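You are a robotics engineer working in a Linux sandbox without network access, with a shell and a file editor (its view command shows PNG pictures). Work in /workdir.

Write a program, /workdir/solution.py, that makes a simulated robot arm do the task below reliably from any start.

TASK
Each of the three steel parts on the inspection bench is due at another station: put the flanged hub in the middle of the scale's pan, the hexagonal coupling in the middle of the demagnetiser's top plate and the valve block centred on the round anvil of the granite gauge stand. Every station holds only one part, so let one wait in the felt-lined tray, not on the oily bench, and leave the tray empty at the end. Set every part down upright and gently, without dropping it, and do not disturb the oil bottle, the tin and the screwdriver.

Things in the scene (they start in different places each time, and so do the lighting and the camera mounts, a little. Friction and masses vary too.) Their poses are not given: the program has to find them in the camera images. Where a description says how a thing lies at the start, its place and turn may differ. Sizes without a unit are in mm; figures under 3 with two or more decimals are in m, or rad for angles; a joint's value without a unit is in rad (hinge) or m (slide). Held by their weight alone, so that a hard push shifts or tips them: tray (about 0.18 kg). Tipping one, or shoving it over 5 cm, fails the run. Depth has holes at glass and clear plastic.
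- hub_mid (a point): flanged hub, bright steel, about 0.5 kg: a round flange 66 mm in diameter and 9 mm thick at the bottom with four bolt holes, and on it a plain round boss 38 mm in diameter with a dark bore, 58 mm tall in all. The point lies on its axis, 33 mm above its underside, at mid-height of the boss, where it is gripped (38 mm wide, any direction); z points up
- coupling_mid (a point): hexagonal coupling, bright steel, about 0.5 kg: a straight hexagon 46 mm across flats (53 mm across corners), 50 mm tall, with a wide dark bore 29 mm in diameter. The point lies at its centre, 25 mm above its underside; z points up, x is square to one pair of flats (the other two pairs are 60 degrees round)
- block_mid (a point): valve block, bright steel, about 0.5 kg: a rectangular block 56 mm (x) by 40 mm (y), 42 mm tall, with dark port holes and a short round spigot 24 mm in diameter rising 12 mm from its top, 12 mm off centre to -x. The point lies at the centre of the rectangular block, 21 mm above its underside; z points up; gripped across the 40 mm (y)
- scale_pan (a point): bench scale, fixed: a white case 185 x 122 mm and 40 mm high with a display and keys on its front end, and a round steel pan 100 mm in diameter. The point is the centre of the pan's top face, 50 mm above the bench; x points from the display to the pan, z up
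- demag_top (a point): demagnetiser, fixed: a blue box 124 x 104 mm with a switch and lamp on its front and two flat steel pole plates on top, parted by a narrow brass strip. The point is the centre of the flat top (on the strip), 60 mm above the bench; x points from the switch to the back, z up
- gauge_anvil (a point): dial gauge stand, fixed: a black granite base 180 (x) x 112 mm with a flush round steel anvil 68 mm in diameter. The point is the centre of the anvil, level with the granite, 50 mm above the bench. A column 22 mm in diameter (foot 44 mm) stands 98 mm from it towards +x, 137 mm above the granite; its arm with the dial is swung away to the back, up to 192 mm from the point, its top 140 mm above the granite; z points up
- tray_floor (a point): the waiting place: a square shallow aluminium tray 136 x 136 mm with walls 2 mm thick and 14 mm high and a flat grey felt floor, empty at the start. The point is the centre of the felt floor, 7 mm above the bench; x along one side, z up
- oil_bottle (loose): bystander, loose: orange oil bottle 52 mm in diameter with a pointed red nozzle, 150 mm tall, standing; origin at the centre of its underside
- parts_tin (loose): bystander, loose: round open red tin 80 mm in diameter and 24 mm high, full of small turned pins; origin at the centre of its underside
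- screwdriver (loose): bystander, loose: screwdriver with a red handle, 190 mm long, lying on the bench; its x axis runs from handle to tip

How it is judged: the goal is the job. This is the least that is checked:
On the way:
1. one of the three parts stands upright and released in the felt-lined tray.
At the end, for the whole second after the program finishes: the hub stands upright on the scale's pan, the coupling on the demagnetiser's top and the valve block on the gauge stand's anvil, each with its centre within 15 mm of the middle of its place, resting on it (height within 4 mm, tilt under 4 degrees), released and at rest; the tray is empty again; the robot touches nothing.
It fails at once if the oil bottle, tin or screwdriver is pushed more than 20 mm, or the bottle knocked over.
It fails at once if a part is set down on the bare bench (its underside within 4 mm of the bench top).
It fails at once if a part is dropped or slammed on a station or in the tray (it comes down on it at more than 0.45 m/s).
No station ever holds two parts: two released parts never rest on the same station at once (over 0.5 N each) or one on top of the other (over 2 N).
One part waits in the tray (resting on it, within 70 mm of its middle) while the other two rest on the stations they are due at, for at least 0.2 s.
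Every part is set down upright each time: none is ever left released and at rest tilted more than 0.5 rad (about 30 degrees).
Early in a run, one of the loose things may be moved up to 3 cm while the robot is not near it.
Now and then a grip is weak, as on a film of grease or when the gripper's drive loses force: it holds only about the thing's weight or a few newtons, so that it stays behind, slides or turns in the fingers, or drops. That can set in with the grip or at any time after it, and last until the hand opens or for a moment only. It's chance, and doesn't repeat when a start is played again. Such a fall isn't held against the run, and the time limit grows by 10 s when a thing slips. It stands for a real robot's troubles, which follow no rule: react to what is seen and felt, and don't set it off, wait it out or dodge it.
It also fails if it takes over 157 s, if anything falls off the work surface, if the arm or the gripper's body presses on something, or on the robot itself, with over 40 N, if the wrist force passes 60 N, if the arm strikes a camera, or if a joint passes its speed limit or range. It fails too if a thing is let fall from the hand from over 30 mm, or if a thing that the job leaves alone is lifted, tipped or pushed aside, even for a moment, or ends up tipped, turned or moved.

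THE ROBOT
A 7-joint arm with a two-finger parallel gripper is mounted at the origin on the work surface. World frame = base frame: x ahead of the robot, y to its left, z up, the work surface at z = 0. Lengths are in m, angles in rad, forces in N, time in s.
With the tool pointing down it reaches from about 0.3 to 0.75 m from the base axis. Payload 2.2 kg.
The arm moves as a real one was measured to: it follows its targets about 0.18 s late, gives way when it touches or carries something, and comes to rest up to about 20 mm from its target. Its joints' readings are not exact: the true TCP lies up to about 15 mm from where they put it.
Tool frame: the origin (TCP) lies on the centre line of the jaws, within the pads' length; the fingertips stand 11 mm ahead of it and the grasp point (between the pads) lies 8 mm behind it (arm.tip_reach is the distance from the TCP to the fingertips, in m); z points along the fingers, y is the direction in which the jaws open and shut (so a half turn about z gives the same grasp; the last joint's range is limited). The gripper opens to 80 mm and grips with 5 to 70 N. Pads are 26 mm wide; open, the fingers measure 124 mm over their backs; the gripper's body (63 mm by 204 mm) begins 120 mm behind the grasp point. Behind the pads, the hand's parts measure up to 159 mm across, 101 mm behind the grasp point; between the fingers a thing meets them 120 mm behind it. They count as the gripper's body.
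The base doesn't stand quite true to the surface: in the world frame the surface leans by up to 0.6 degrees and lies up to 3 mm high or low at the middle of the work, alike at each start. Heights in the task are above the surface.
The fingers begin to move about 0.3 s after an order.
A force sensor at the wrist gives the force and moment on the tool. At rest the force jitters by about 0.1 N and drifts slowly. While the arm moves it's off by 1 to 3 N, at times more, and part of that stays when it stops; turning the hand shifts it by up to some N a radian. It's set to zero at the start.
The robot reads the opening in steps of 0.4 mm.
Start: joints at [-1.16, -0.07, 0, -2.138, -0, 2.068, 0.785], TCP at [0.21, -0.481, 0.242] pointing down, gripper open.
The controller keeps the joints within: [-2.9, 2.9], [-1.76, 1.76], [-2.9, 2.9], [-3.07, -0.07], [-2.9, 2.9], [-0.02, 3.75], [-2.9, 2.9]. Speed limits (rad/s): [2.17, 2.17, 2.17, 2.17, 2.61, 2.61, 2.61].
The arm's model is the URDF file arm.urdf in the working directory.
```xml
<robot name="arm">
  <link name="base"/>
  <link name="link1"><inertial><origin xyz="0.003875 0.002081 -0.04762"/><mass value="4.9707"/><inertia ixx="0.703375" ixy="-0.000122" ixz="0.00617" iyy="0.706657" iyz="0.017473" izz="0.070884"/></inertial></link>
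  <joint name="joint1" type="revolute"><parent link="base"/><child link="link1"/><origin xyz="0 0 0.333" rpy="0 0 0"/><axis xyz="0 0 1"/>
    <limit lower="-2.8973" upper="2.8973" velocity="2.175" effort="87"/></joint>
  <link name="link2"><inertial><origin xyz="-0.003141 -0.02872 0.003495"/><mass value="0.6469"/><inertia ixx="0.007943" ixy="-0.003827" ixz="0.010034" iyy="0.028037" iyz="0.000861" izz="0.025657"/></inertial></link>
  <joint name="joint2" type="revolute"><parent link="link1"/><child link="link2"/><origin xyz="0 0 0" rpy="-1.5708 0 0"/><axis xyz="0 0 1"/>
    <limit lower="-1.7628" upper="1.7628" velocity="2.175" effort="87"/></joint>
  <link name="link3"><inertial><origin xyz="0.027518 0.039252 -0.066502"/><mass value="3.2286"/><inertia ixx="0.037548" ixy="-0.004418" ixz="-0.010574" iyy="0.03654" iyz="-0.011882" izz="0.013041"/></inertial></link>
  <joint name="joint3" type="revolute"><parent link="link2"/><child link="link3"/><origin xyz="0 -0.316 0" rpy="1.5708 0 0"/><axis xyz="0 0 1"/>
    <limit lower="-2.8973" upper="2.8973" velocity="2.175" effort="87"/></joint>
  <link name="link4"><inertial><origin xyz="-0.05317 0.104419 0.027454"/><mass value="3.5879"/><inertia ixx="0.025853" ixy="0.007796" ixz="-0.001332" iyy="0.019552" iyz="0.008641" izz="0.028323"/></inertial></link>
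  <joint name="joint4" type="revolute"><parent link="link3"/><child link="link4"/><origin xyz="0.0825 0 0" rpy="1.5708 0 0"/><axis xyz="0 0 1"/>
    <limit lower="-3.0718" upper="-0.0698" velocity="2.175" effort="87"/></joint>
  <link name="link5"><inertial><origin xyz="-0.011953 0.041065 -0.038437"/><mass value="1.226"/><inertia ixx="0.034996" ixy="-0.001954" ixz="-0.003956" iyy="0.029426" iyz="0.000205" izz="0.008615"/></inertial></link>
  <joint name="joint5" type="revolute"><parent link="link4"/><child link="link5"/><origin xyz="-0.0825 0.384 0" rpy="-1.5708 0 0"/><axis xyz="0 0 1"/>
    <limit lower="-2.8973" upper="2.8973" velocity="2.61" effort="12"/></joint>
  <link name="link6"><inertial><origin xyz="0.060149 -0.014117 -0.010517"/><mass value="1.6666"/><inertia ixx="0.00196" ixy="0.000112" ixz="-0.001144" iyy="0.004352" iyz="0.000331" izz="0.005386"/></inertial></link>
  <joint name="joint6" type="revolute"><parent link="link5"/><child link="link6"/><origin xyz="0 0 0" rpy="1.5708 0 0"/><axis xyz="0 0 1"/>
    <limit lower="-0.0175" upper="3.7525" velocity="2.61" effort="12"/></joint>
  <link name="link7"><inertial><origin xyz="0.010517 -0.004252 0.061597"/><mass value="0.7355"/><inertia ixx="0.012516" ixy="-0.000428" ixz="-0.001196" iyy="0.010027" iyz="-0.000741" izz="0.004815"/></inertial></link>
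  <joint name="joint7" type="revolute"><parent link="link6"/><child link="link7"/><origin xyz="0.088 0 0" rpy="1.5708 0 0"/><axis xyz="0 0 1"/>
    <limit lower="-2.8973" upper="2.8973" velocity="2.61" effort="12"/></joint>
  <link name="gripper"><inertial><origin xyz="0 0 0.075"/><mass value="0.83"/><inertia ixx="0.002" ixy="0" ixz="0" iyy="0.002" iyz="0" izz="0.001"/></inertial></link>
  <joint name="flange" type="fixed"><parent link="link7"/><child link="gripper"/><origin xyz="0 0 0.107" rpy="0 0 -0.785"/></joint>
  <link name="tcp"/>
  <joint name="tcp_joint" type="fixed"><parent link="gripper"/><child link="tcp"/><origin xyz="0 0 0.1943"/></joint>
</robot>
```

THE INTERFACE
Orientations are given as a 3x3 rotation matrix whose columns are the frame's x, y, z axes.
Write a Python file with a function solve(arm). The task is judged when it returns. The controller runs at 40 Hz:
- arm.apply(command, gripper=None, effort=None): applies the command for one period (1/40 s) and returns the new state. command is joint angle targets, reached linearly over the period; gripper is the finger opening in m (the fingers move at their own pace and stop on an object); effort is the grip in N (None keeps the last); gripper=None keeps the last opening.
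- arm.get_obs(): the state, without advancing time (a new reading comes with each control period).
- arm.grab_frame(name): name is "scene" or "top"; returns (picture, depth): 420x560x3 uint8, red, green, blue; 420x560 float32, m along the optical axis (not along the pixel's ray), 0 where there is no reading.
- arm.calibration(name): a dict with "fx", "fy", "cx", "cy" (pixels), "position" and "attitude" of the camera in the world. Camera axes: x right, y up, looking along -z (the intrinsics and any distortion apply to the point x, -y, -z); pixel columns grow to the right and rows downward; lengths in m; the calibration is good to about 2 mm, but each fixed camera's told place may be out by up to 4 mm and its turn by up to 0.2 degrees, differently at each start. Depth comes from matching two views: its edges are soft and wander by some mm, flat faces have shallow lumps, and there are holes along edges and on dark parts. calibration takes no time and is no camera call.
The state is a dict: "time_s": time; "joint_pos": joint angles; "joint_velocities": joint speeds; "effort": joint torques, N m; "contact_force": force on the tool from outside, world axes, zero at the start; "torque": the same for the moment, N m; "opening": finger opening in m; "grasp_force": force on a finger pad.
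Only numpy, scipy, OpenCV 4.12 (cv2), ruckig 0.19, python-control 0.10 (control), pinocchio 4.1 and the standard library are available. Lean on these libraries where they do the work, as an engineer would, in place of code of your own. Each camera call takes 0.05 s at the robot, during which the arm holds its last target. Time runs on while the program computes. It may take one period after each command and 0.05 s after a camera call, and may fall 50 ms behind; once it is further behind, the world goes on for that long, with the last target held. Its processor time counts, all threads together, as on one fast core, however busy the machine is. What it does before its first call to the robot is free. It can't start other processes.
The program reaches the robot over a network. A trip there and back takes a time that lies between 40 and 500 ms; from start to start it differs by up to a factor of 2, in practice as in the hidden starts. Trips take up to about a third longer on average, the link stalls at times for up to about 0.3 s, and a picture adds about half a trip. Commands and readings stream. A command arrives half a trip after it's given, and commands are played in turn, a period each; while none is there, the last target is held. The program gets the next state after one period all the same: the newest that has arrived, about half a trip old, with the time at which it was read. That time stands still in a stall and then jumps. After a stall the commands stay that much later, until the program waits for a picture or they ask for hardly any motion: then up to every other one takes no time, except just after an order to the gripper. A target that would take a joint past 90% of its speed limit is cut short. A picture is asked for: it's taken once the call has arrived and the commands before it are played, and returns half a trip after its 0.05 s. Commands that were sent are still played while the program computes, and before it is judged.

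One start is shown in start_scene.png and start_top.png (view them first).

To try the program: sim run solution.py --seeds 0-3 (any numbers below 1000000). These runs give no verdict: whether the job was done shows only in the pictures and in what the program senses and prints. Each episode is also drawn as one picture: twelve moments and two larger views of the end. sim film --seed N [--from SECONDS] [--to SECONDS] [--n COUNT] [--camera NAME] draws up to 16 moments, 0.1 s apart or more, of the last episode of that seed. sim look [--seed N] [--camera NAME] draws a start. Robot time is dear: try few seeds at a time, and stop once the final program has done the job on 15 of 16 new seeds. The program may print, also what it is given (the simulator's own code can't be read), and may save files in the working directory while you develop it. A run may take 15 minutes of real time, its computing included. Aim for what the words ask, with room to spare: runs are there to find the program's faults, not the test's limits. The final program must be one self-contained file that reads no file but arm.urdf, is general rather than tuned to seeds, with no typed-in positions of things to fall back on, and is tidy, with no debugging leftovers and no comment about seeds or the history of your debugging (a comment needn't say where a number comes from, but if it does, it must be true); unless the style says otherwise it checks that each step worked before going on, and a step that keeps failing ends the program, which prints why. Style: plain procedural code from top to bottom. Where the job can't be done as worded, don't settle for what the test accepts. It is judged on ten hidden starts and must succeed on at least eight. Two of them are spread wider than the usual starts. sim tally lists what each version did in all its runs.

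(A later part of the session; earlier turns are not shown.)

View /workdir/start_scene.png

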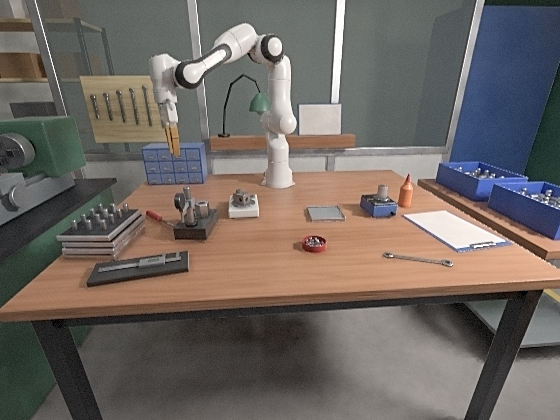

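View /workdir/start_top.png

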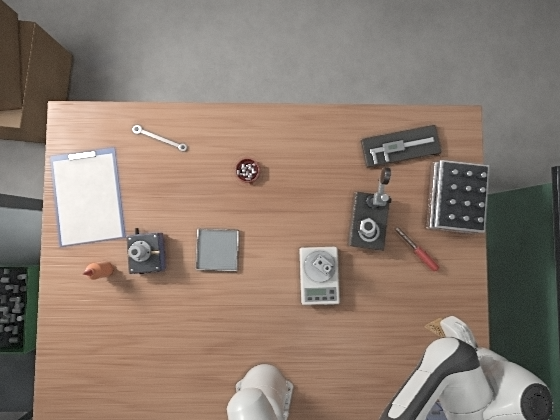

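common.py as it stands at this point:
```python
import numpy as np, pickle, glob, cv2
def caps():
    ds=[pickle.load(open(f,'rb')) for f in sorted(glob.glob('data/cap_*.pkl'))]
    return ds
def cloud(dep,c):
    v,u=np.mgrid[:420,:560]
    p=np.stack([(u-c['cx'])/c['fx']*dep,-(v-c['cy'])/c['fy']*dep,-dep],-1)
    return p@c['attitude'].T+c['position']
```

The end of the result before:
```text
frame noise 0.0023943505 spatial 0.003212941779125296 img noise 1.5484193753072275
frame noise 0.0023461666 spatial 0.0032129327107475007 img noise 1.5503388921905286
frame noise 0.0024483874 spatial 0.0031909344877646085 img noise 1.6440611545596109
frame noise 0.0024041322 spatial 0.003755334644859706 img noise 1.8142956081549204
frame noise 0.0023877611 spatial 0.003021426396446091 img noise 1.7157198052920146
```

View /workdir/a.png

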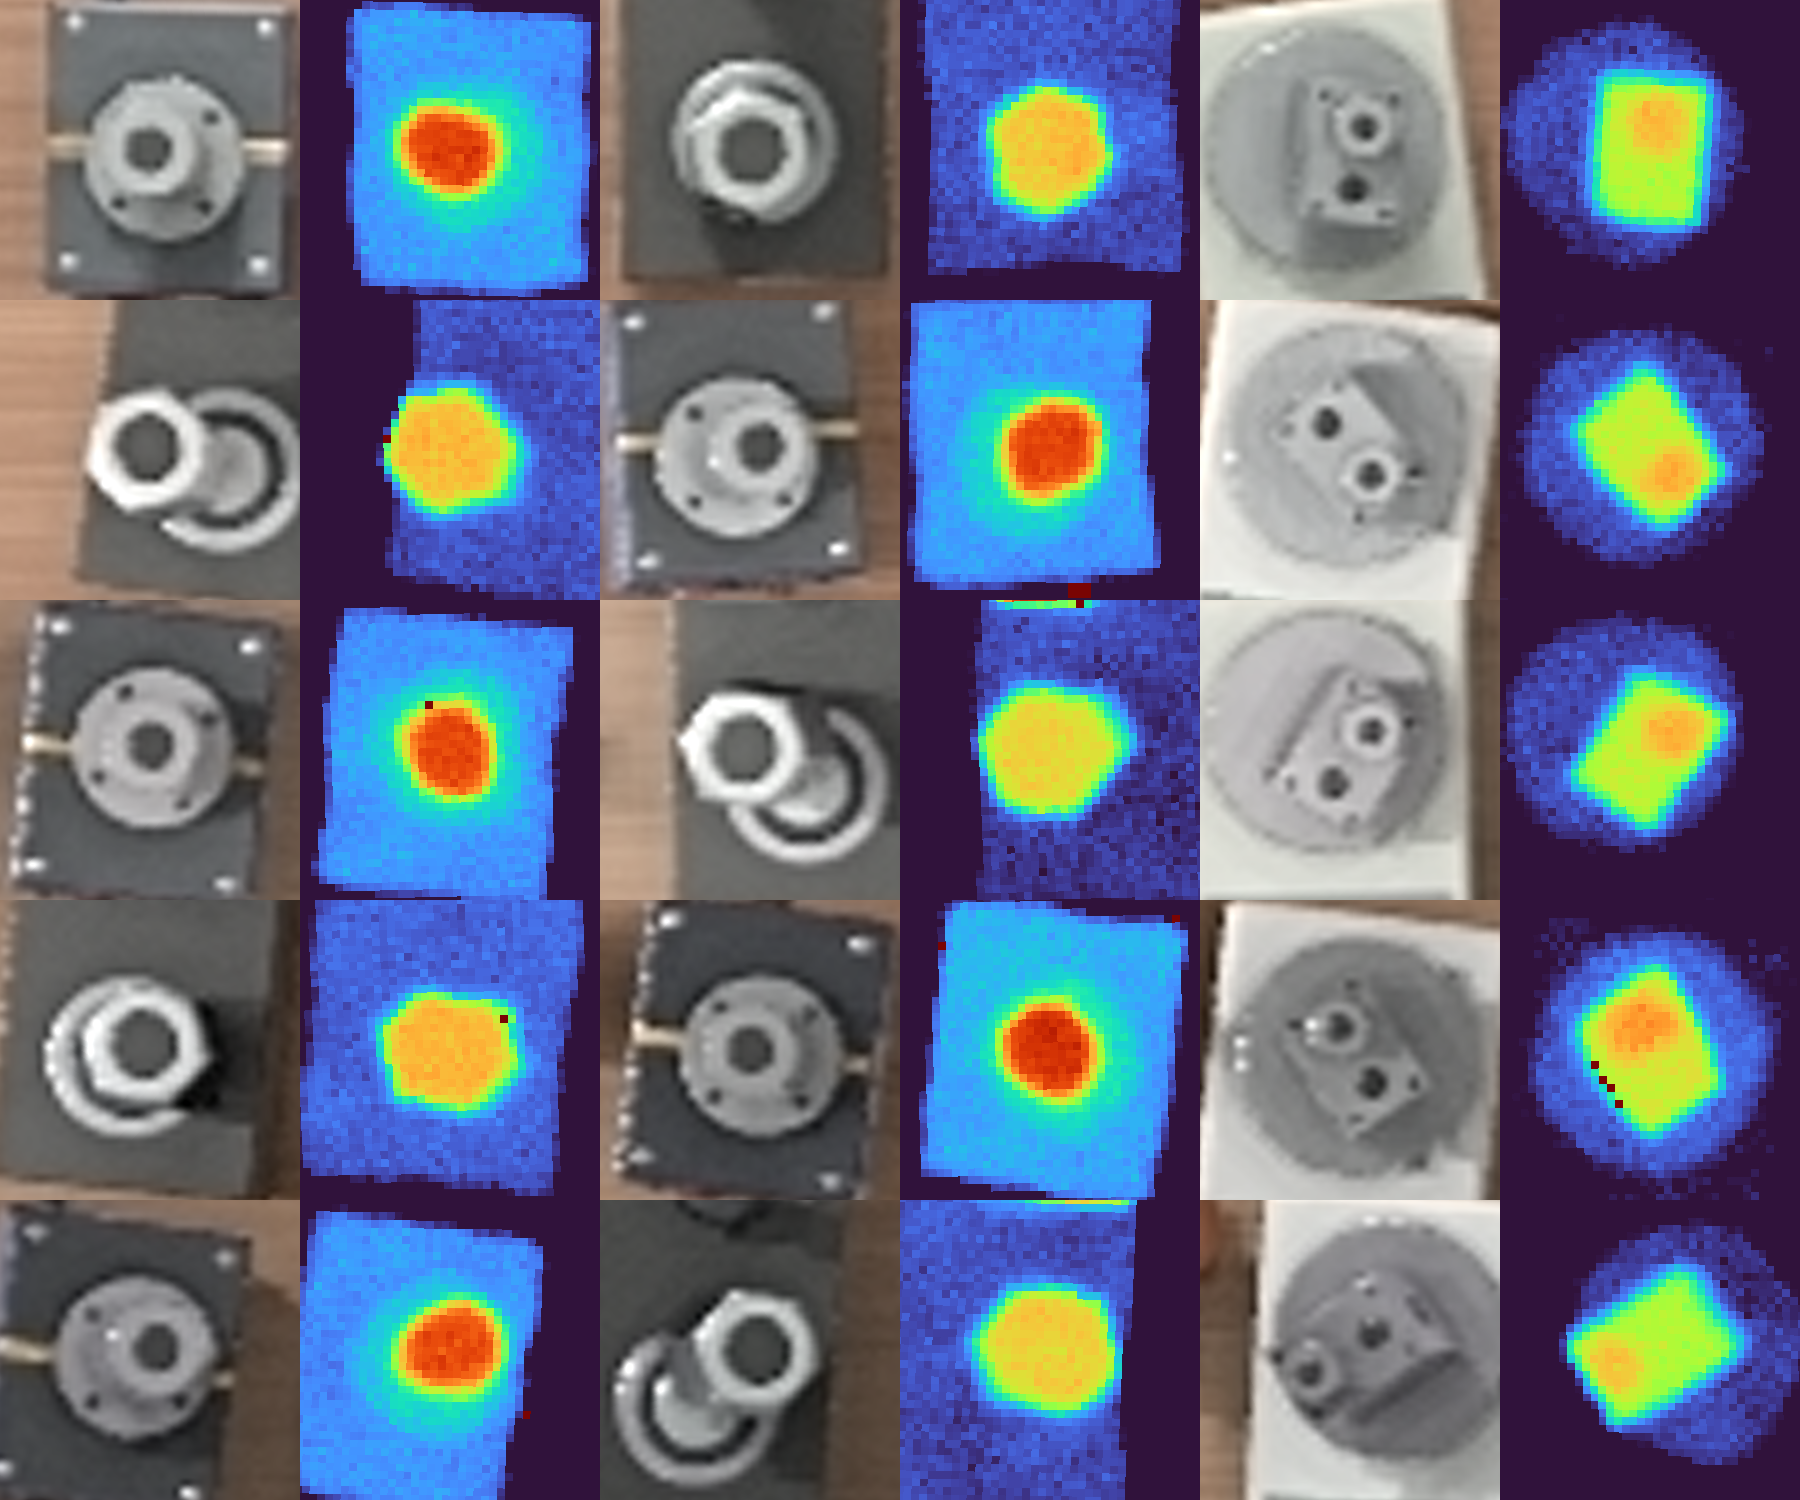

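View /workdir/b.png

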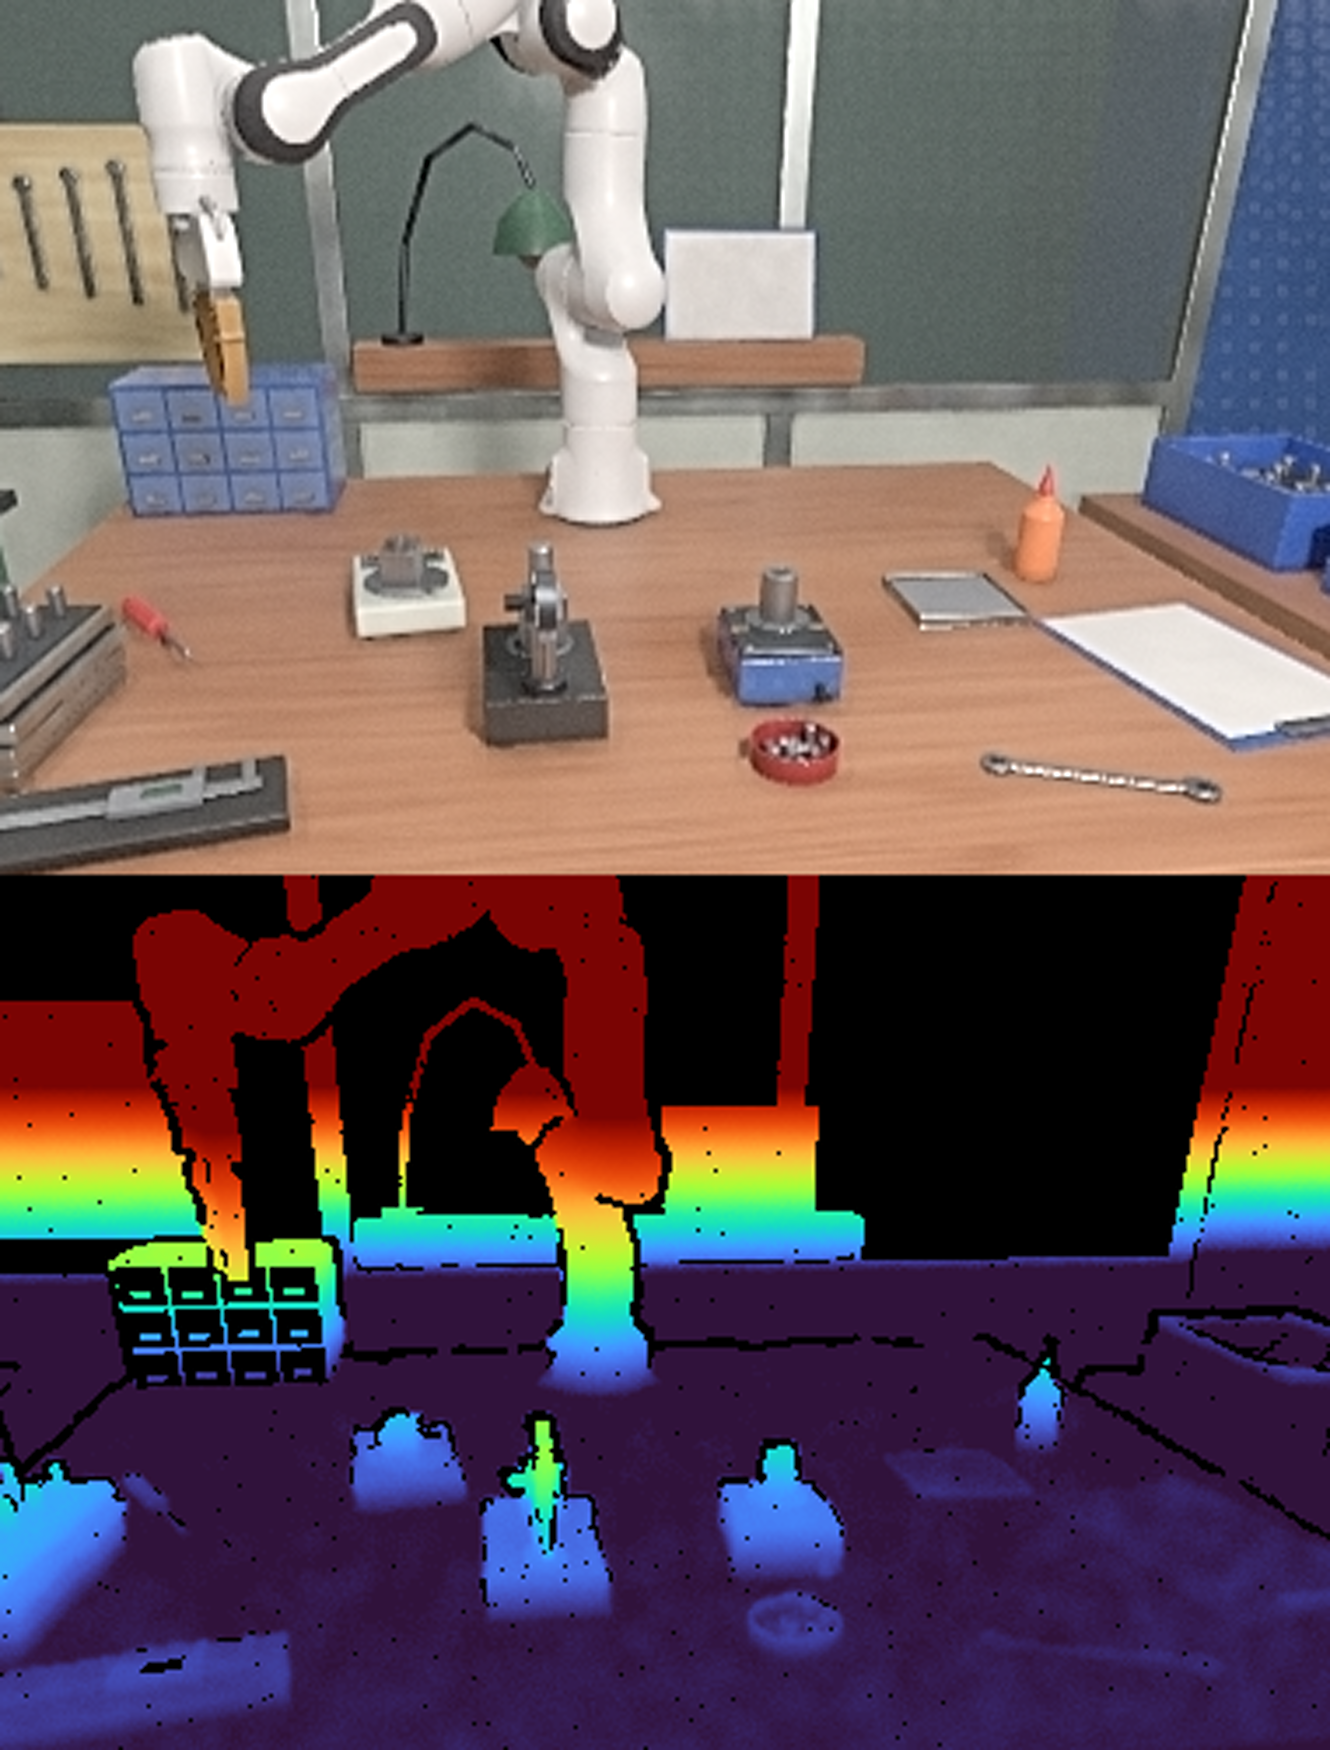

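```bash
cd /workdir; cat > exp1.py <<'E'
import numpy as np, pickle, time, pinocchio as pin
M=pin.buildModelFromUrdf('arm.urdf'); D=M.createData(); F=M.getFrameId('tcp')
def fk(q):
    pin.framesForwardKinematics(M,D,q); return D.oMf[F].translation.copy(),D.oMf[F].rotation.copy()
def down(y):
    c,s=np.cos(y),np.sin(y); return np.array([[c,s,0],[s,-c,0],[0,0,-1.]])
def ik(p,R,q):
    q=q.copy(); free=[0,1,3,4,5,6]
    for i in range(50):
        a,B=fk(q); e=np.r_[p-a,pin.log3(R@B.T)]
        if abs(e).max()<1e-6:break
        J=pin.computeFrameJacobian(M,D,q,F,pin.LOCAL_WORLD_ALIGNED)[:,free]
        dq=np.linalg.solve(J.T@J+1e-5*np.eye(6),J.T@e); q[free]+=dq*min(1,.3/abs(dq).max())
    return q
def solve(arm):
    log=[];shots=[]
    q=arm.get_obs()['joint_pos'].copy(); q[2]=0
    def ap(q,g=None):
        o=arm.apply(q,g); log.append((q.copy(),o)); return o
    def shot():
        s={n:arm.grab_frame(n) for n in('top','scene')}; s['obs']=arm.get_obs(); s['cmd']=q.copy(); s['i']=len(log); shots.append(s)
    shot()
    for x,y,z,yaw,g in [(.42,-.35,.26,0,.08),(.42,-.35,.26,-.8,.08),(.6,-.15,.27,0,.08),(.42,0,.24,0,.08),(.42,0,.24,0,.04),(.42,0,.24,1.0,.08),(.6,.15,.27,0,.08),(.42,.35,.26,0,.08),(.42,.35,.26,1.4,.08),(.42,0,.24,0,.08)]:
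        q1=ik(np.array([x,y,z]),down(yaw),q); n=int(40*max(.5,abs(q1-q).max()/.7))
        for s in np.linspace(0,1,n): ap(q+(q1-q)*(10*s**3-15*s**4+6*s**5),g)
        q=q1
        for i in range(35): o=ap(q)
        print(np.round((fk(o['joint_pos'])[0]-[x,y,z])*1e3,1),np.round((o['joint_pos']-q)*1e3,1),o['contact_force'].round(2))
        shot()
    # slow vertical and horizontal strokes
    p=np.array([.42,0,.24])
    for d in [(0,0,-.03),(0,0,.03),(.01,0,0),(0,.01,0)]:
        for i in range(50):
            p=p+np.array(d)/50; q=ik(p,down(0),q); ap(q)
        for i in range(20): ap(q)
    pickle.dump(dict(log=log,shots=shots,cal={n:arm.calibration(n) for n in('top','scene')}),open('data/e1_%d.pkl'%time.time_ns(),'wb'))
E
time sim run exp1.py --seeds 0-1; ls pics
```

```text
seed 0: ran (33.51 s, 0.05 s of it while the program computed)
  peaks (forces smoothed over 0.04 s; joint_speed as a share of its limit): {'wrist_N': 7.14, 'joint_speed': 0.68}
  printed:
    [ 0.1  5.2 -5.3] [  8.  -17.4  -0.5 -38.1  -0.   34.7  24. ] [-0.69 -0.15 -0.15]
    [-1.   4.1 -5.4] [  6.6 -17.3  -2.  -38.    0.   34.3 -18.7] [-0.24  0.12 -0.11]
    [-0.   1.2 -7.4] [  3.8  -6.5  -2.  -30.4   0.   34.   20.2] [-0.78 -0.22  0.14]
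    [-0.5  1.1 -3.4] [ -1.3  17.3   4.6  10.2   0.  -10.3 -19.3] [-0.71 -0.3  -0.03]
    [-0.5  1.1 -3.4] [ -1.3  17.3   4.7  10.2   0.  -10.3 -19.3] [-0.73 -0.3   0.01]
    [-0.4  1.1 -3.4] [-1.3 17.3  4.6 10.2 -0.  -9.9 21.4] [-1.03 -1.04  0.12]
    [-1.8 -0.1 -6.4] [ -4.1 -12.3   4.6 -35.8   0.   34.2 -21.2] [-0.71 -0.3   0.02]
    [ 1.2  1.2 -5. ] [  3.2  23.7  -3.   19.6   0.  -14.   11.4] [-0.83 -0.05 -0.01]
    [ 1.6  1.6 -4.9] [  3.2  23.7  -3.   19.5   0.  -12.1  19.8] [-0.5  -1.02  0.01]
    [ 0.3 -0.9 -3.7] [  4.   21.3  -7.2  13.4   0.  -11.  -22.9] [-0.51 -0.27  0.3 ]
seed 1: ran (35.29 s)
  peaks (forces smoothed over 0.04 s; joint_speed as a share of its limit): {'wrist_N': 6.89, 'joint_speed': 0.66}
  printed:
    [ 0.1  5.2 -5.3] [  8.1 -17.4  -0.5 -38.1   0.   34.7  24.1] [ 0.3   0.56 -0.08]
    [-1.   4.1 -5.4] [  6.7 -17.3  -2.1 -38.1   0.   34.3 -18.7] [0.23 0.27 0.2 ]
    [-0.   1.1 -7.4] [  3.8  -6.5  -2.1 -30.3   0.   34.   20.2] [-0.04  0.39 -0.02]
    [-0.5  1.1 -3.4] [ -1.2  17.3   4.6  10.2   0.  -10.4 -19.3] [0.27 0.56 0.16]
    [-0.5  1.1 -3.4] [ -1.2  17.2   4.6  10.2   0.  -10.3 -19.3] [0.38 0.64 0.11]
    [-0.4  1.1 -3.4] [ -1.2  17.3   4.6  10.2   0.  -10.   21.4] [-0.13  1.01  0.02]
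    [-1.9 -0.1 -6.4] [ -4.1 -12.3   4.6 -35.8   0.   34.2 -21.3] [0.2  0.62 0.06]
    [ 1.1  1.2 -5. ] [  3.4  23.8  -3.   19.7  -0.  -14.1  10.3] [-0.01  0.86 -0.  ]
    [ 1.6  1.6 -4.9] [  3.3  23.8  -2.9  19.6  -0.  -12.1  19.9] [-0.33  0.96  0.24]
    [ 0.3 -1.  -3.7] [  3.3  21.3  -6.6  13.4  -0.  -11.  -23. ] [0.35 0.29 0.02]
seed 0 drawn, picture: /workdir/pics/film_10_0.png
seed 1 drawn, picture: /workdir/pics/film_10_1.png
2 run
film_10_0.png
film_10_1.png

real	1m10.342s
user	0m0.064s
sys	0m0.024s
```

```bash
cd /workdir; cat >> common.py <<'E'
def proj(P,c):
    p=(P-c['position'])@c['attitude']
    return np.stack([c['cx']+c['fx']*p[...,0]/-p[...,2],c['cy']-c['fy']*p[...,1]/-p[...,2]],-1)
def load(pat): return [pickle.load(open(f,'rb')) for f in sorted(glob.glob('data/'+pat+'*.pkl'))]
E
cat > v3.py <<'E'
from common import *
from exp1 import fk
d=load('e1')[0]
T=[]
for s in d['shots'][1:]:
    p,R=fk(s['obs']['joint_pos']); t=[]
    for n,w,off in(('scene',45,.07),('top',70,.12)):
        c=d['cal'][n]; u,v=proj(p+[0,0,off],c).astype(int)
        im=cv2.resize(s[n][0][v-w:v+w,u-w:u+w,::-1],(360,360),interpolation=cv2.INTER_CUBIC)
        a=(proj(p,c)-[u-w,v-w]+.5)*180/w; cv2.circle(im,tuple(a.astype(int)),3,(0,255,0),-1)
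        t.append(im)
    T.append(np.vstack(t))
cv2.imwrite('a.png',np.vstack([np.hstack(T[:5]),np.hstack(T[5:])]))
import matplotlib; matplotlib.use('Agg'); import matplotlib.pyplot as plt
L=d['log']; t=np.array([o['time_s'] for q,o in L]); pc=np.array([fk(q)[0] for q,o in L]); pm=np.array([fk(o['joint_pos'])[0] for q,o in L])
f,a=plt.subplots(5,1,figsize=(16,14))
a[0].plot((pm-pc)*1e3);a[0].set_ylim(-30,30);a[0].grid()
a[1].plot([o['contact_force'] for q,o in L]);a[1].grid()
a[2].plot([o['torque'] for q,o in L])
a[3].plot((pc[-290:]-pc[-290])*1e3,'--');a[3].plot((pm[-290:]-pm[-290])*1e3);a[3].grid()
a[4].plot([o['opening'] for q,o in L])
plt.savefig('b.png')
E
python v3.py
```

View /workdir/a.png

View /workdir/b.png

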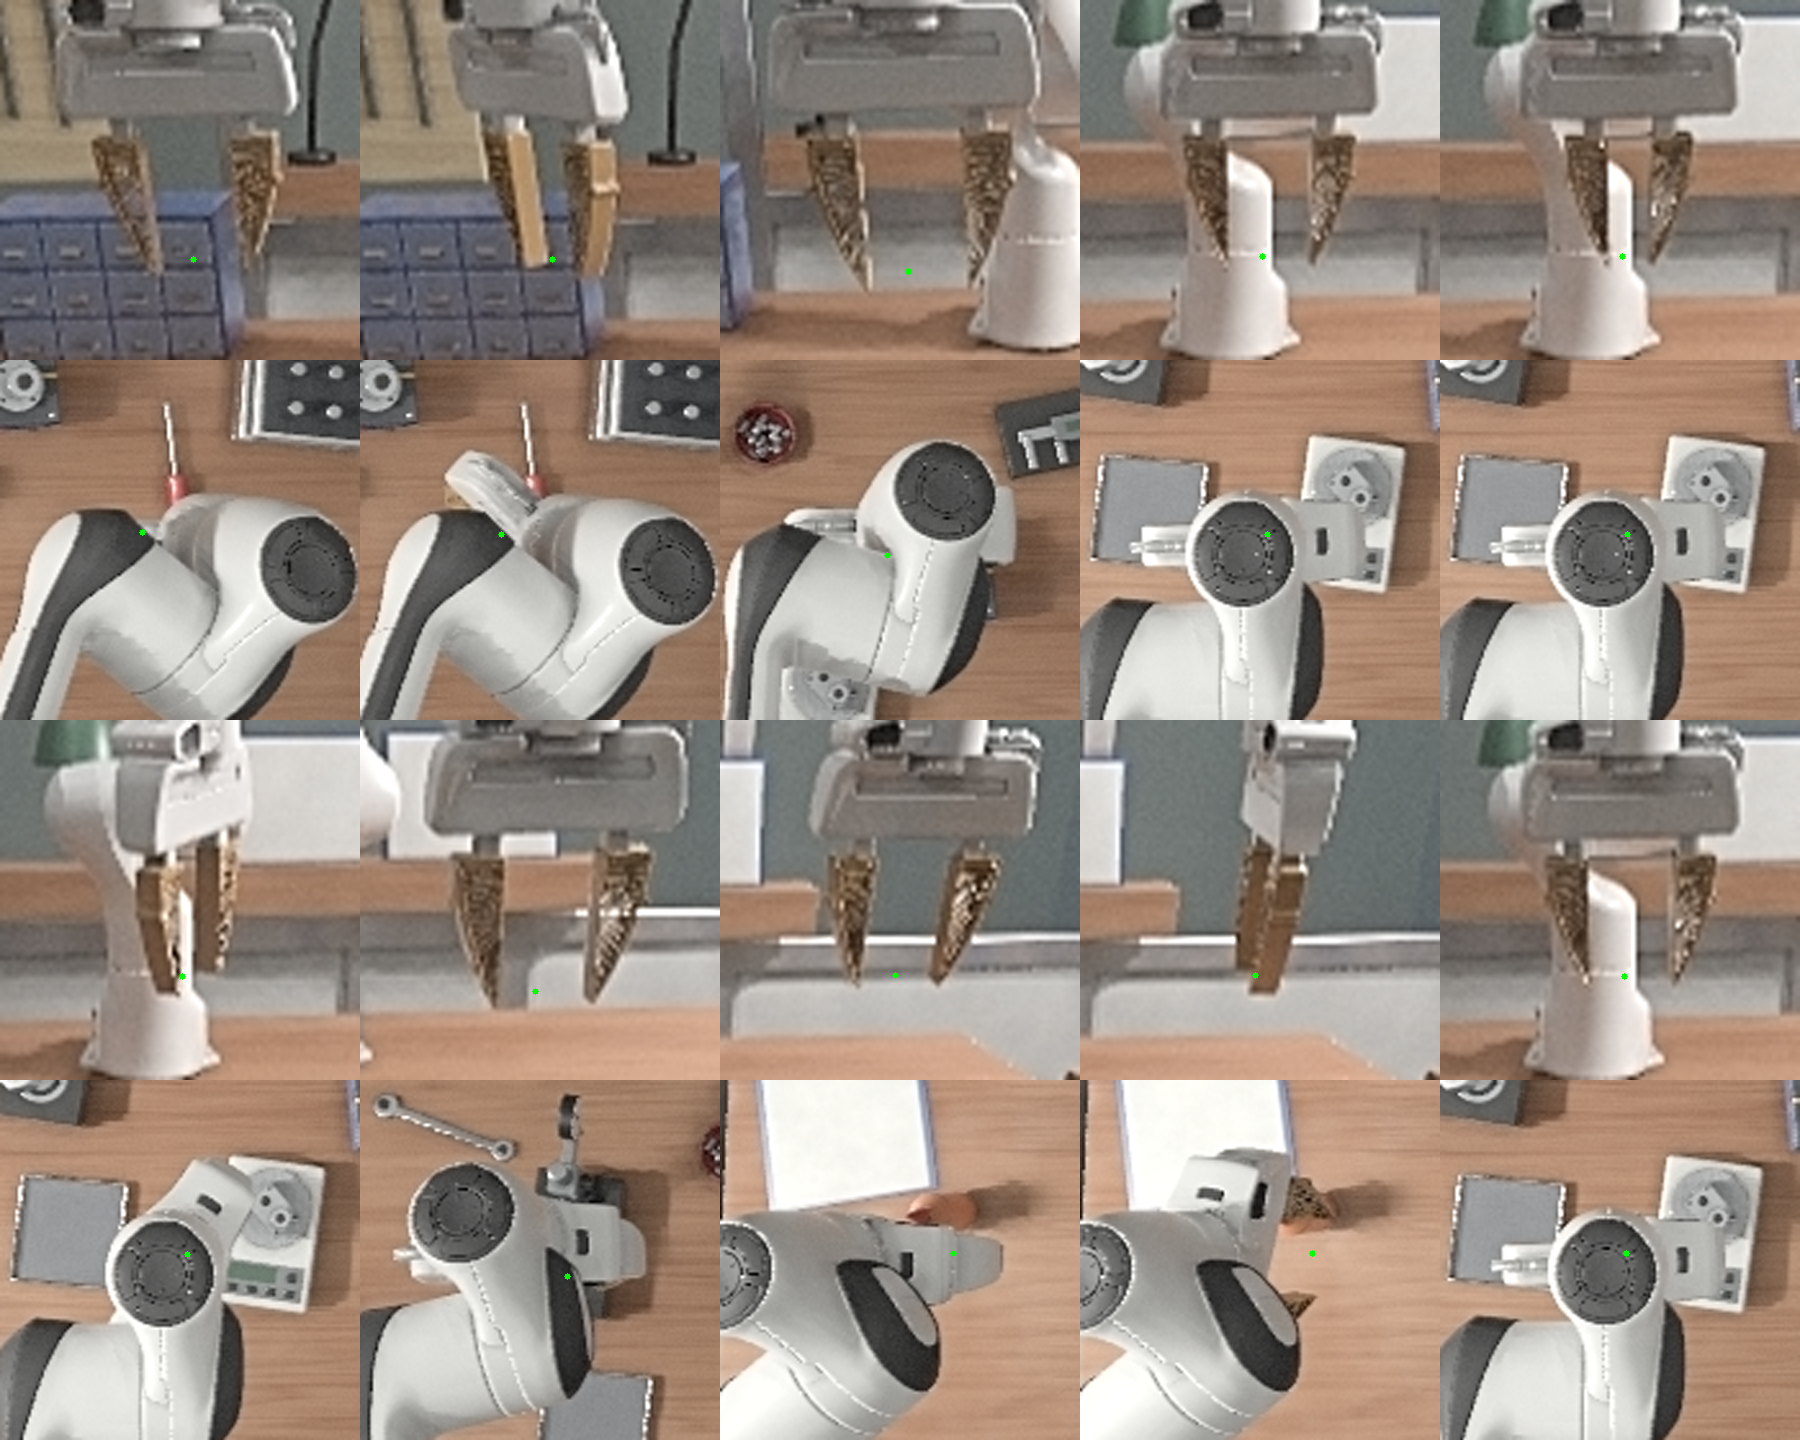

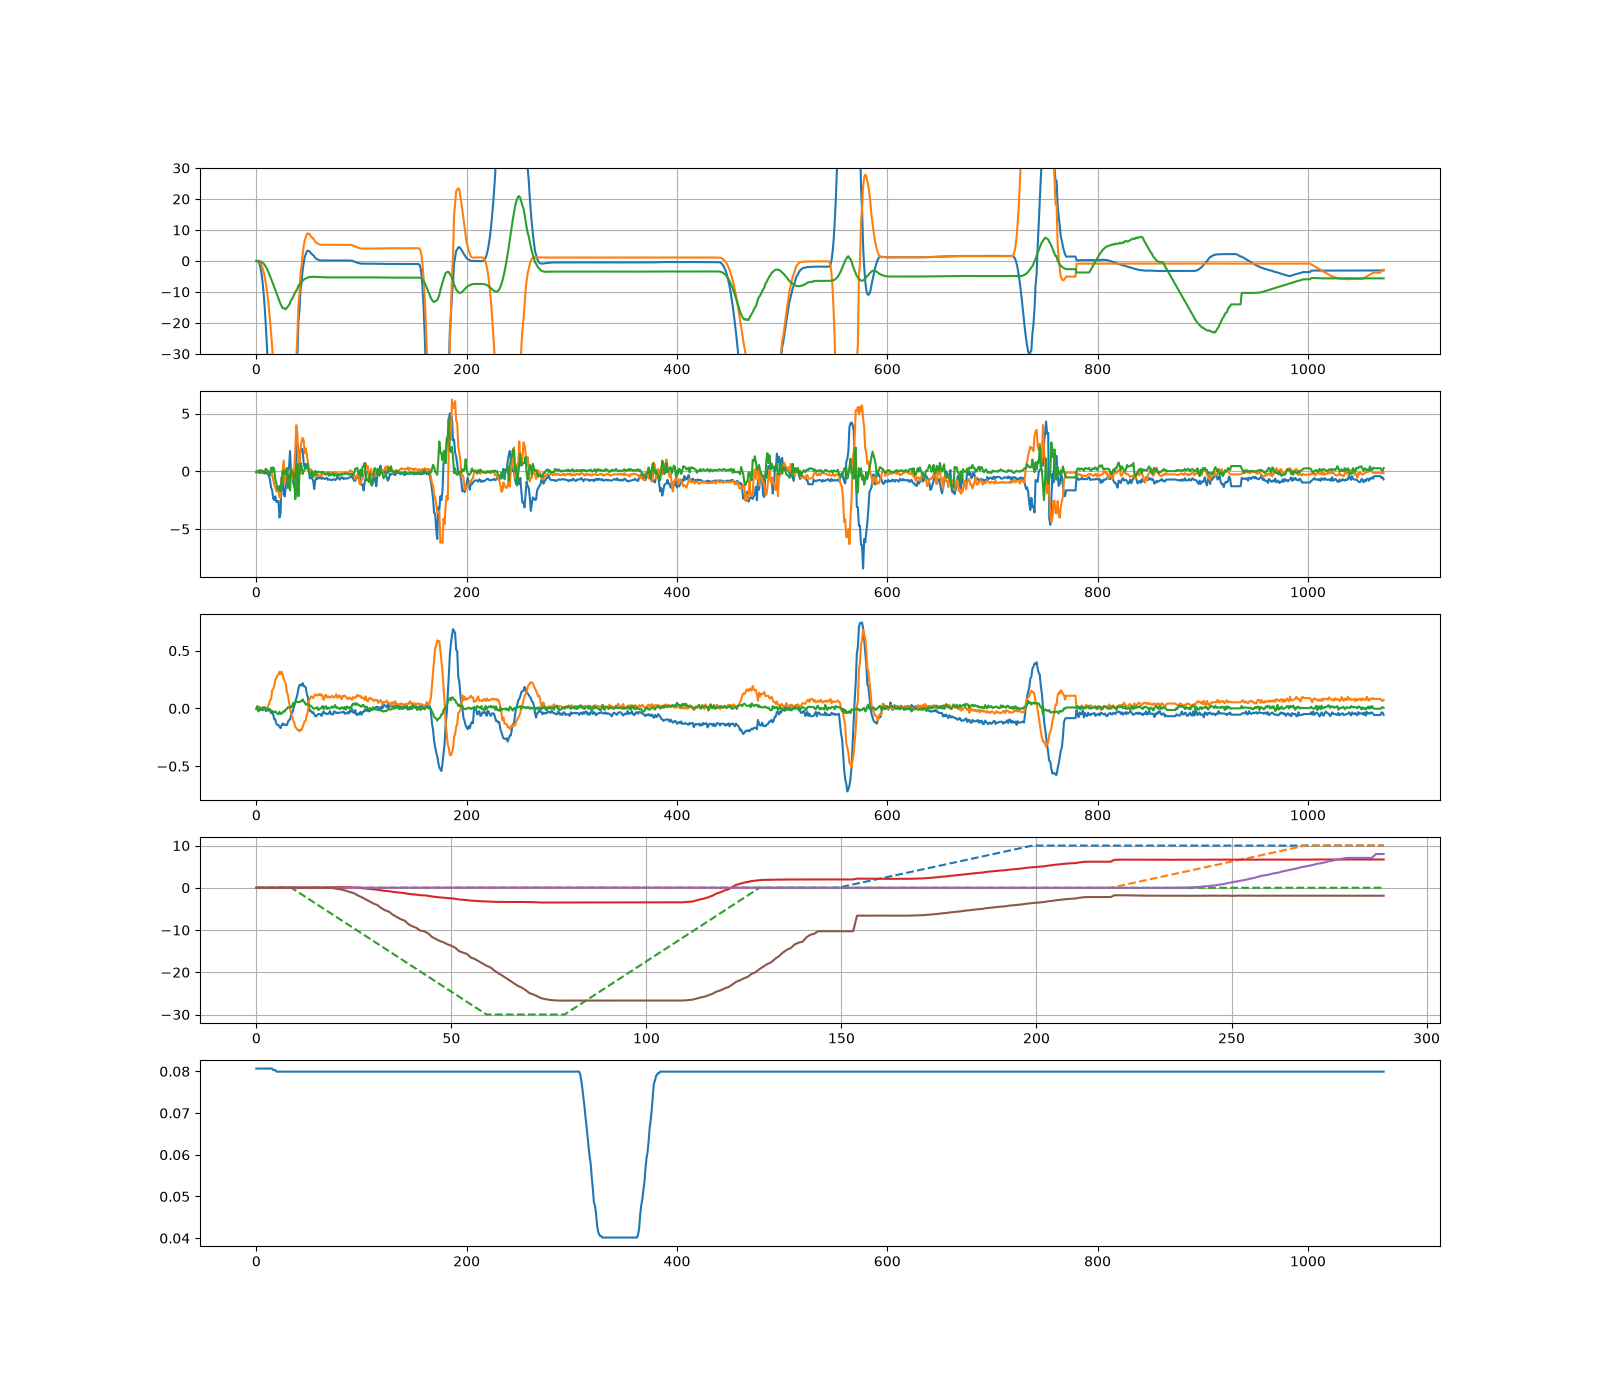

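```bash
cd /workdir; cat > v4.py <<'E'
from common import *
from exp1 import fk
import matplotlib; matplotlib.use('Agg'); import matplotlib.pyplot as plt
f,a=plt.subplots(4,5,figsize=(20,18))
for k,d in enumerate(load('e1')):
  for j,i in enumerate([1,3,4,7,8]):
    s=d['shots'][i]
    p,R=fk(s['obs']['joint_pos'])
    for n,col in (('scene','b'),('top','r')):
        P=cloud(s[n][1],d['cal'][n])[s[n][1]>0]; Q=(P-p)@R*1e3
        Q=Q[(abs(Q[:,0])<70)&(abs(Q[:,1])<130)&(Q[:,2]<30)&(Q[:,2]>-420)]
        if n=='scene':a[2*k,j].scatter(Q[:,1],-Q[:,2],c=Q[:,0],s=14,cmap='turbo',vmin=0,vmax=50)
        a[2*k+1,j].plot(Q[:,0],-Q[:,2],col+'.',ms=1)
    for b in a[2*k:2*k+2,j]: b.grid()
    a[2*k,j].set_aspect('equal');a[2*k,j].set_ylim(-20,260)
plt.tight_layout();plt.savefig('a.png',dpi=95)
# bench planes from both cameras
for d in caps():
    o=[]
    for n in('top','scene'):
        dep=d[n][0][1];P=cloud(dep,d['cal'][n])[dep>0]; P=P[(P[:,0]>.15)&(P[:,0]<.85)&(abs(P[:,1])<.5)&(abs(P[:,2])<.02)]
        for it in range(4):
            A=np.c_[P[:,0]-.5,P[:,1],np.ones(len(P))]; w=np.linalg.lstsq(A,P[:,2],rcond=None)[0]; P=P[abs(A@w-P[:,2])<.006]
        o.append(w*1e3)
    print(np.round(o,1).ravel())
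E
python v4.py
```

View /workdir/a.png

```text
[ 7.9  2.7 -2.3  9.4  1.8 -8.3]
[ 8.8 -0.3 -2.1  5.6  1.4  5.1]
[ 8.6 -3.4 -3.   9.8 -2.  -4.7]
[10.7 -1.3  0.1  9.7  3.  -5.2]
[ 8.4 -0.6 -3.1  6.4 -1.7 -1.1]
[ 7.1 -2.2 -3.8  7.7 -0.2  0.1]
[11.2 -1.5 -3.4  6.  -0.4 -2.2]
[ 8.7 -4.8 -3.9  9.1 -1.9 -4.9]
```

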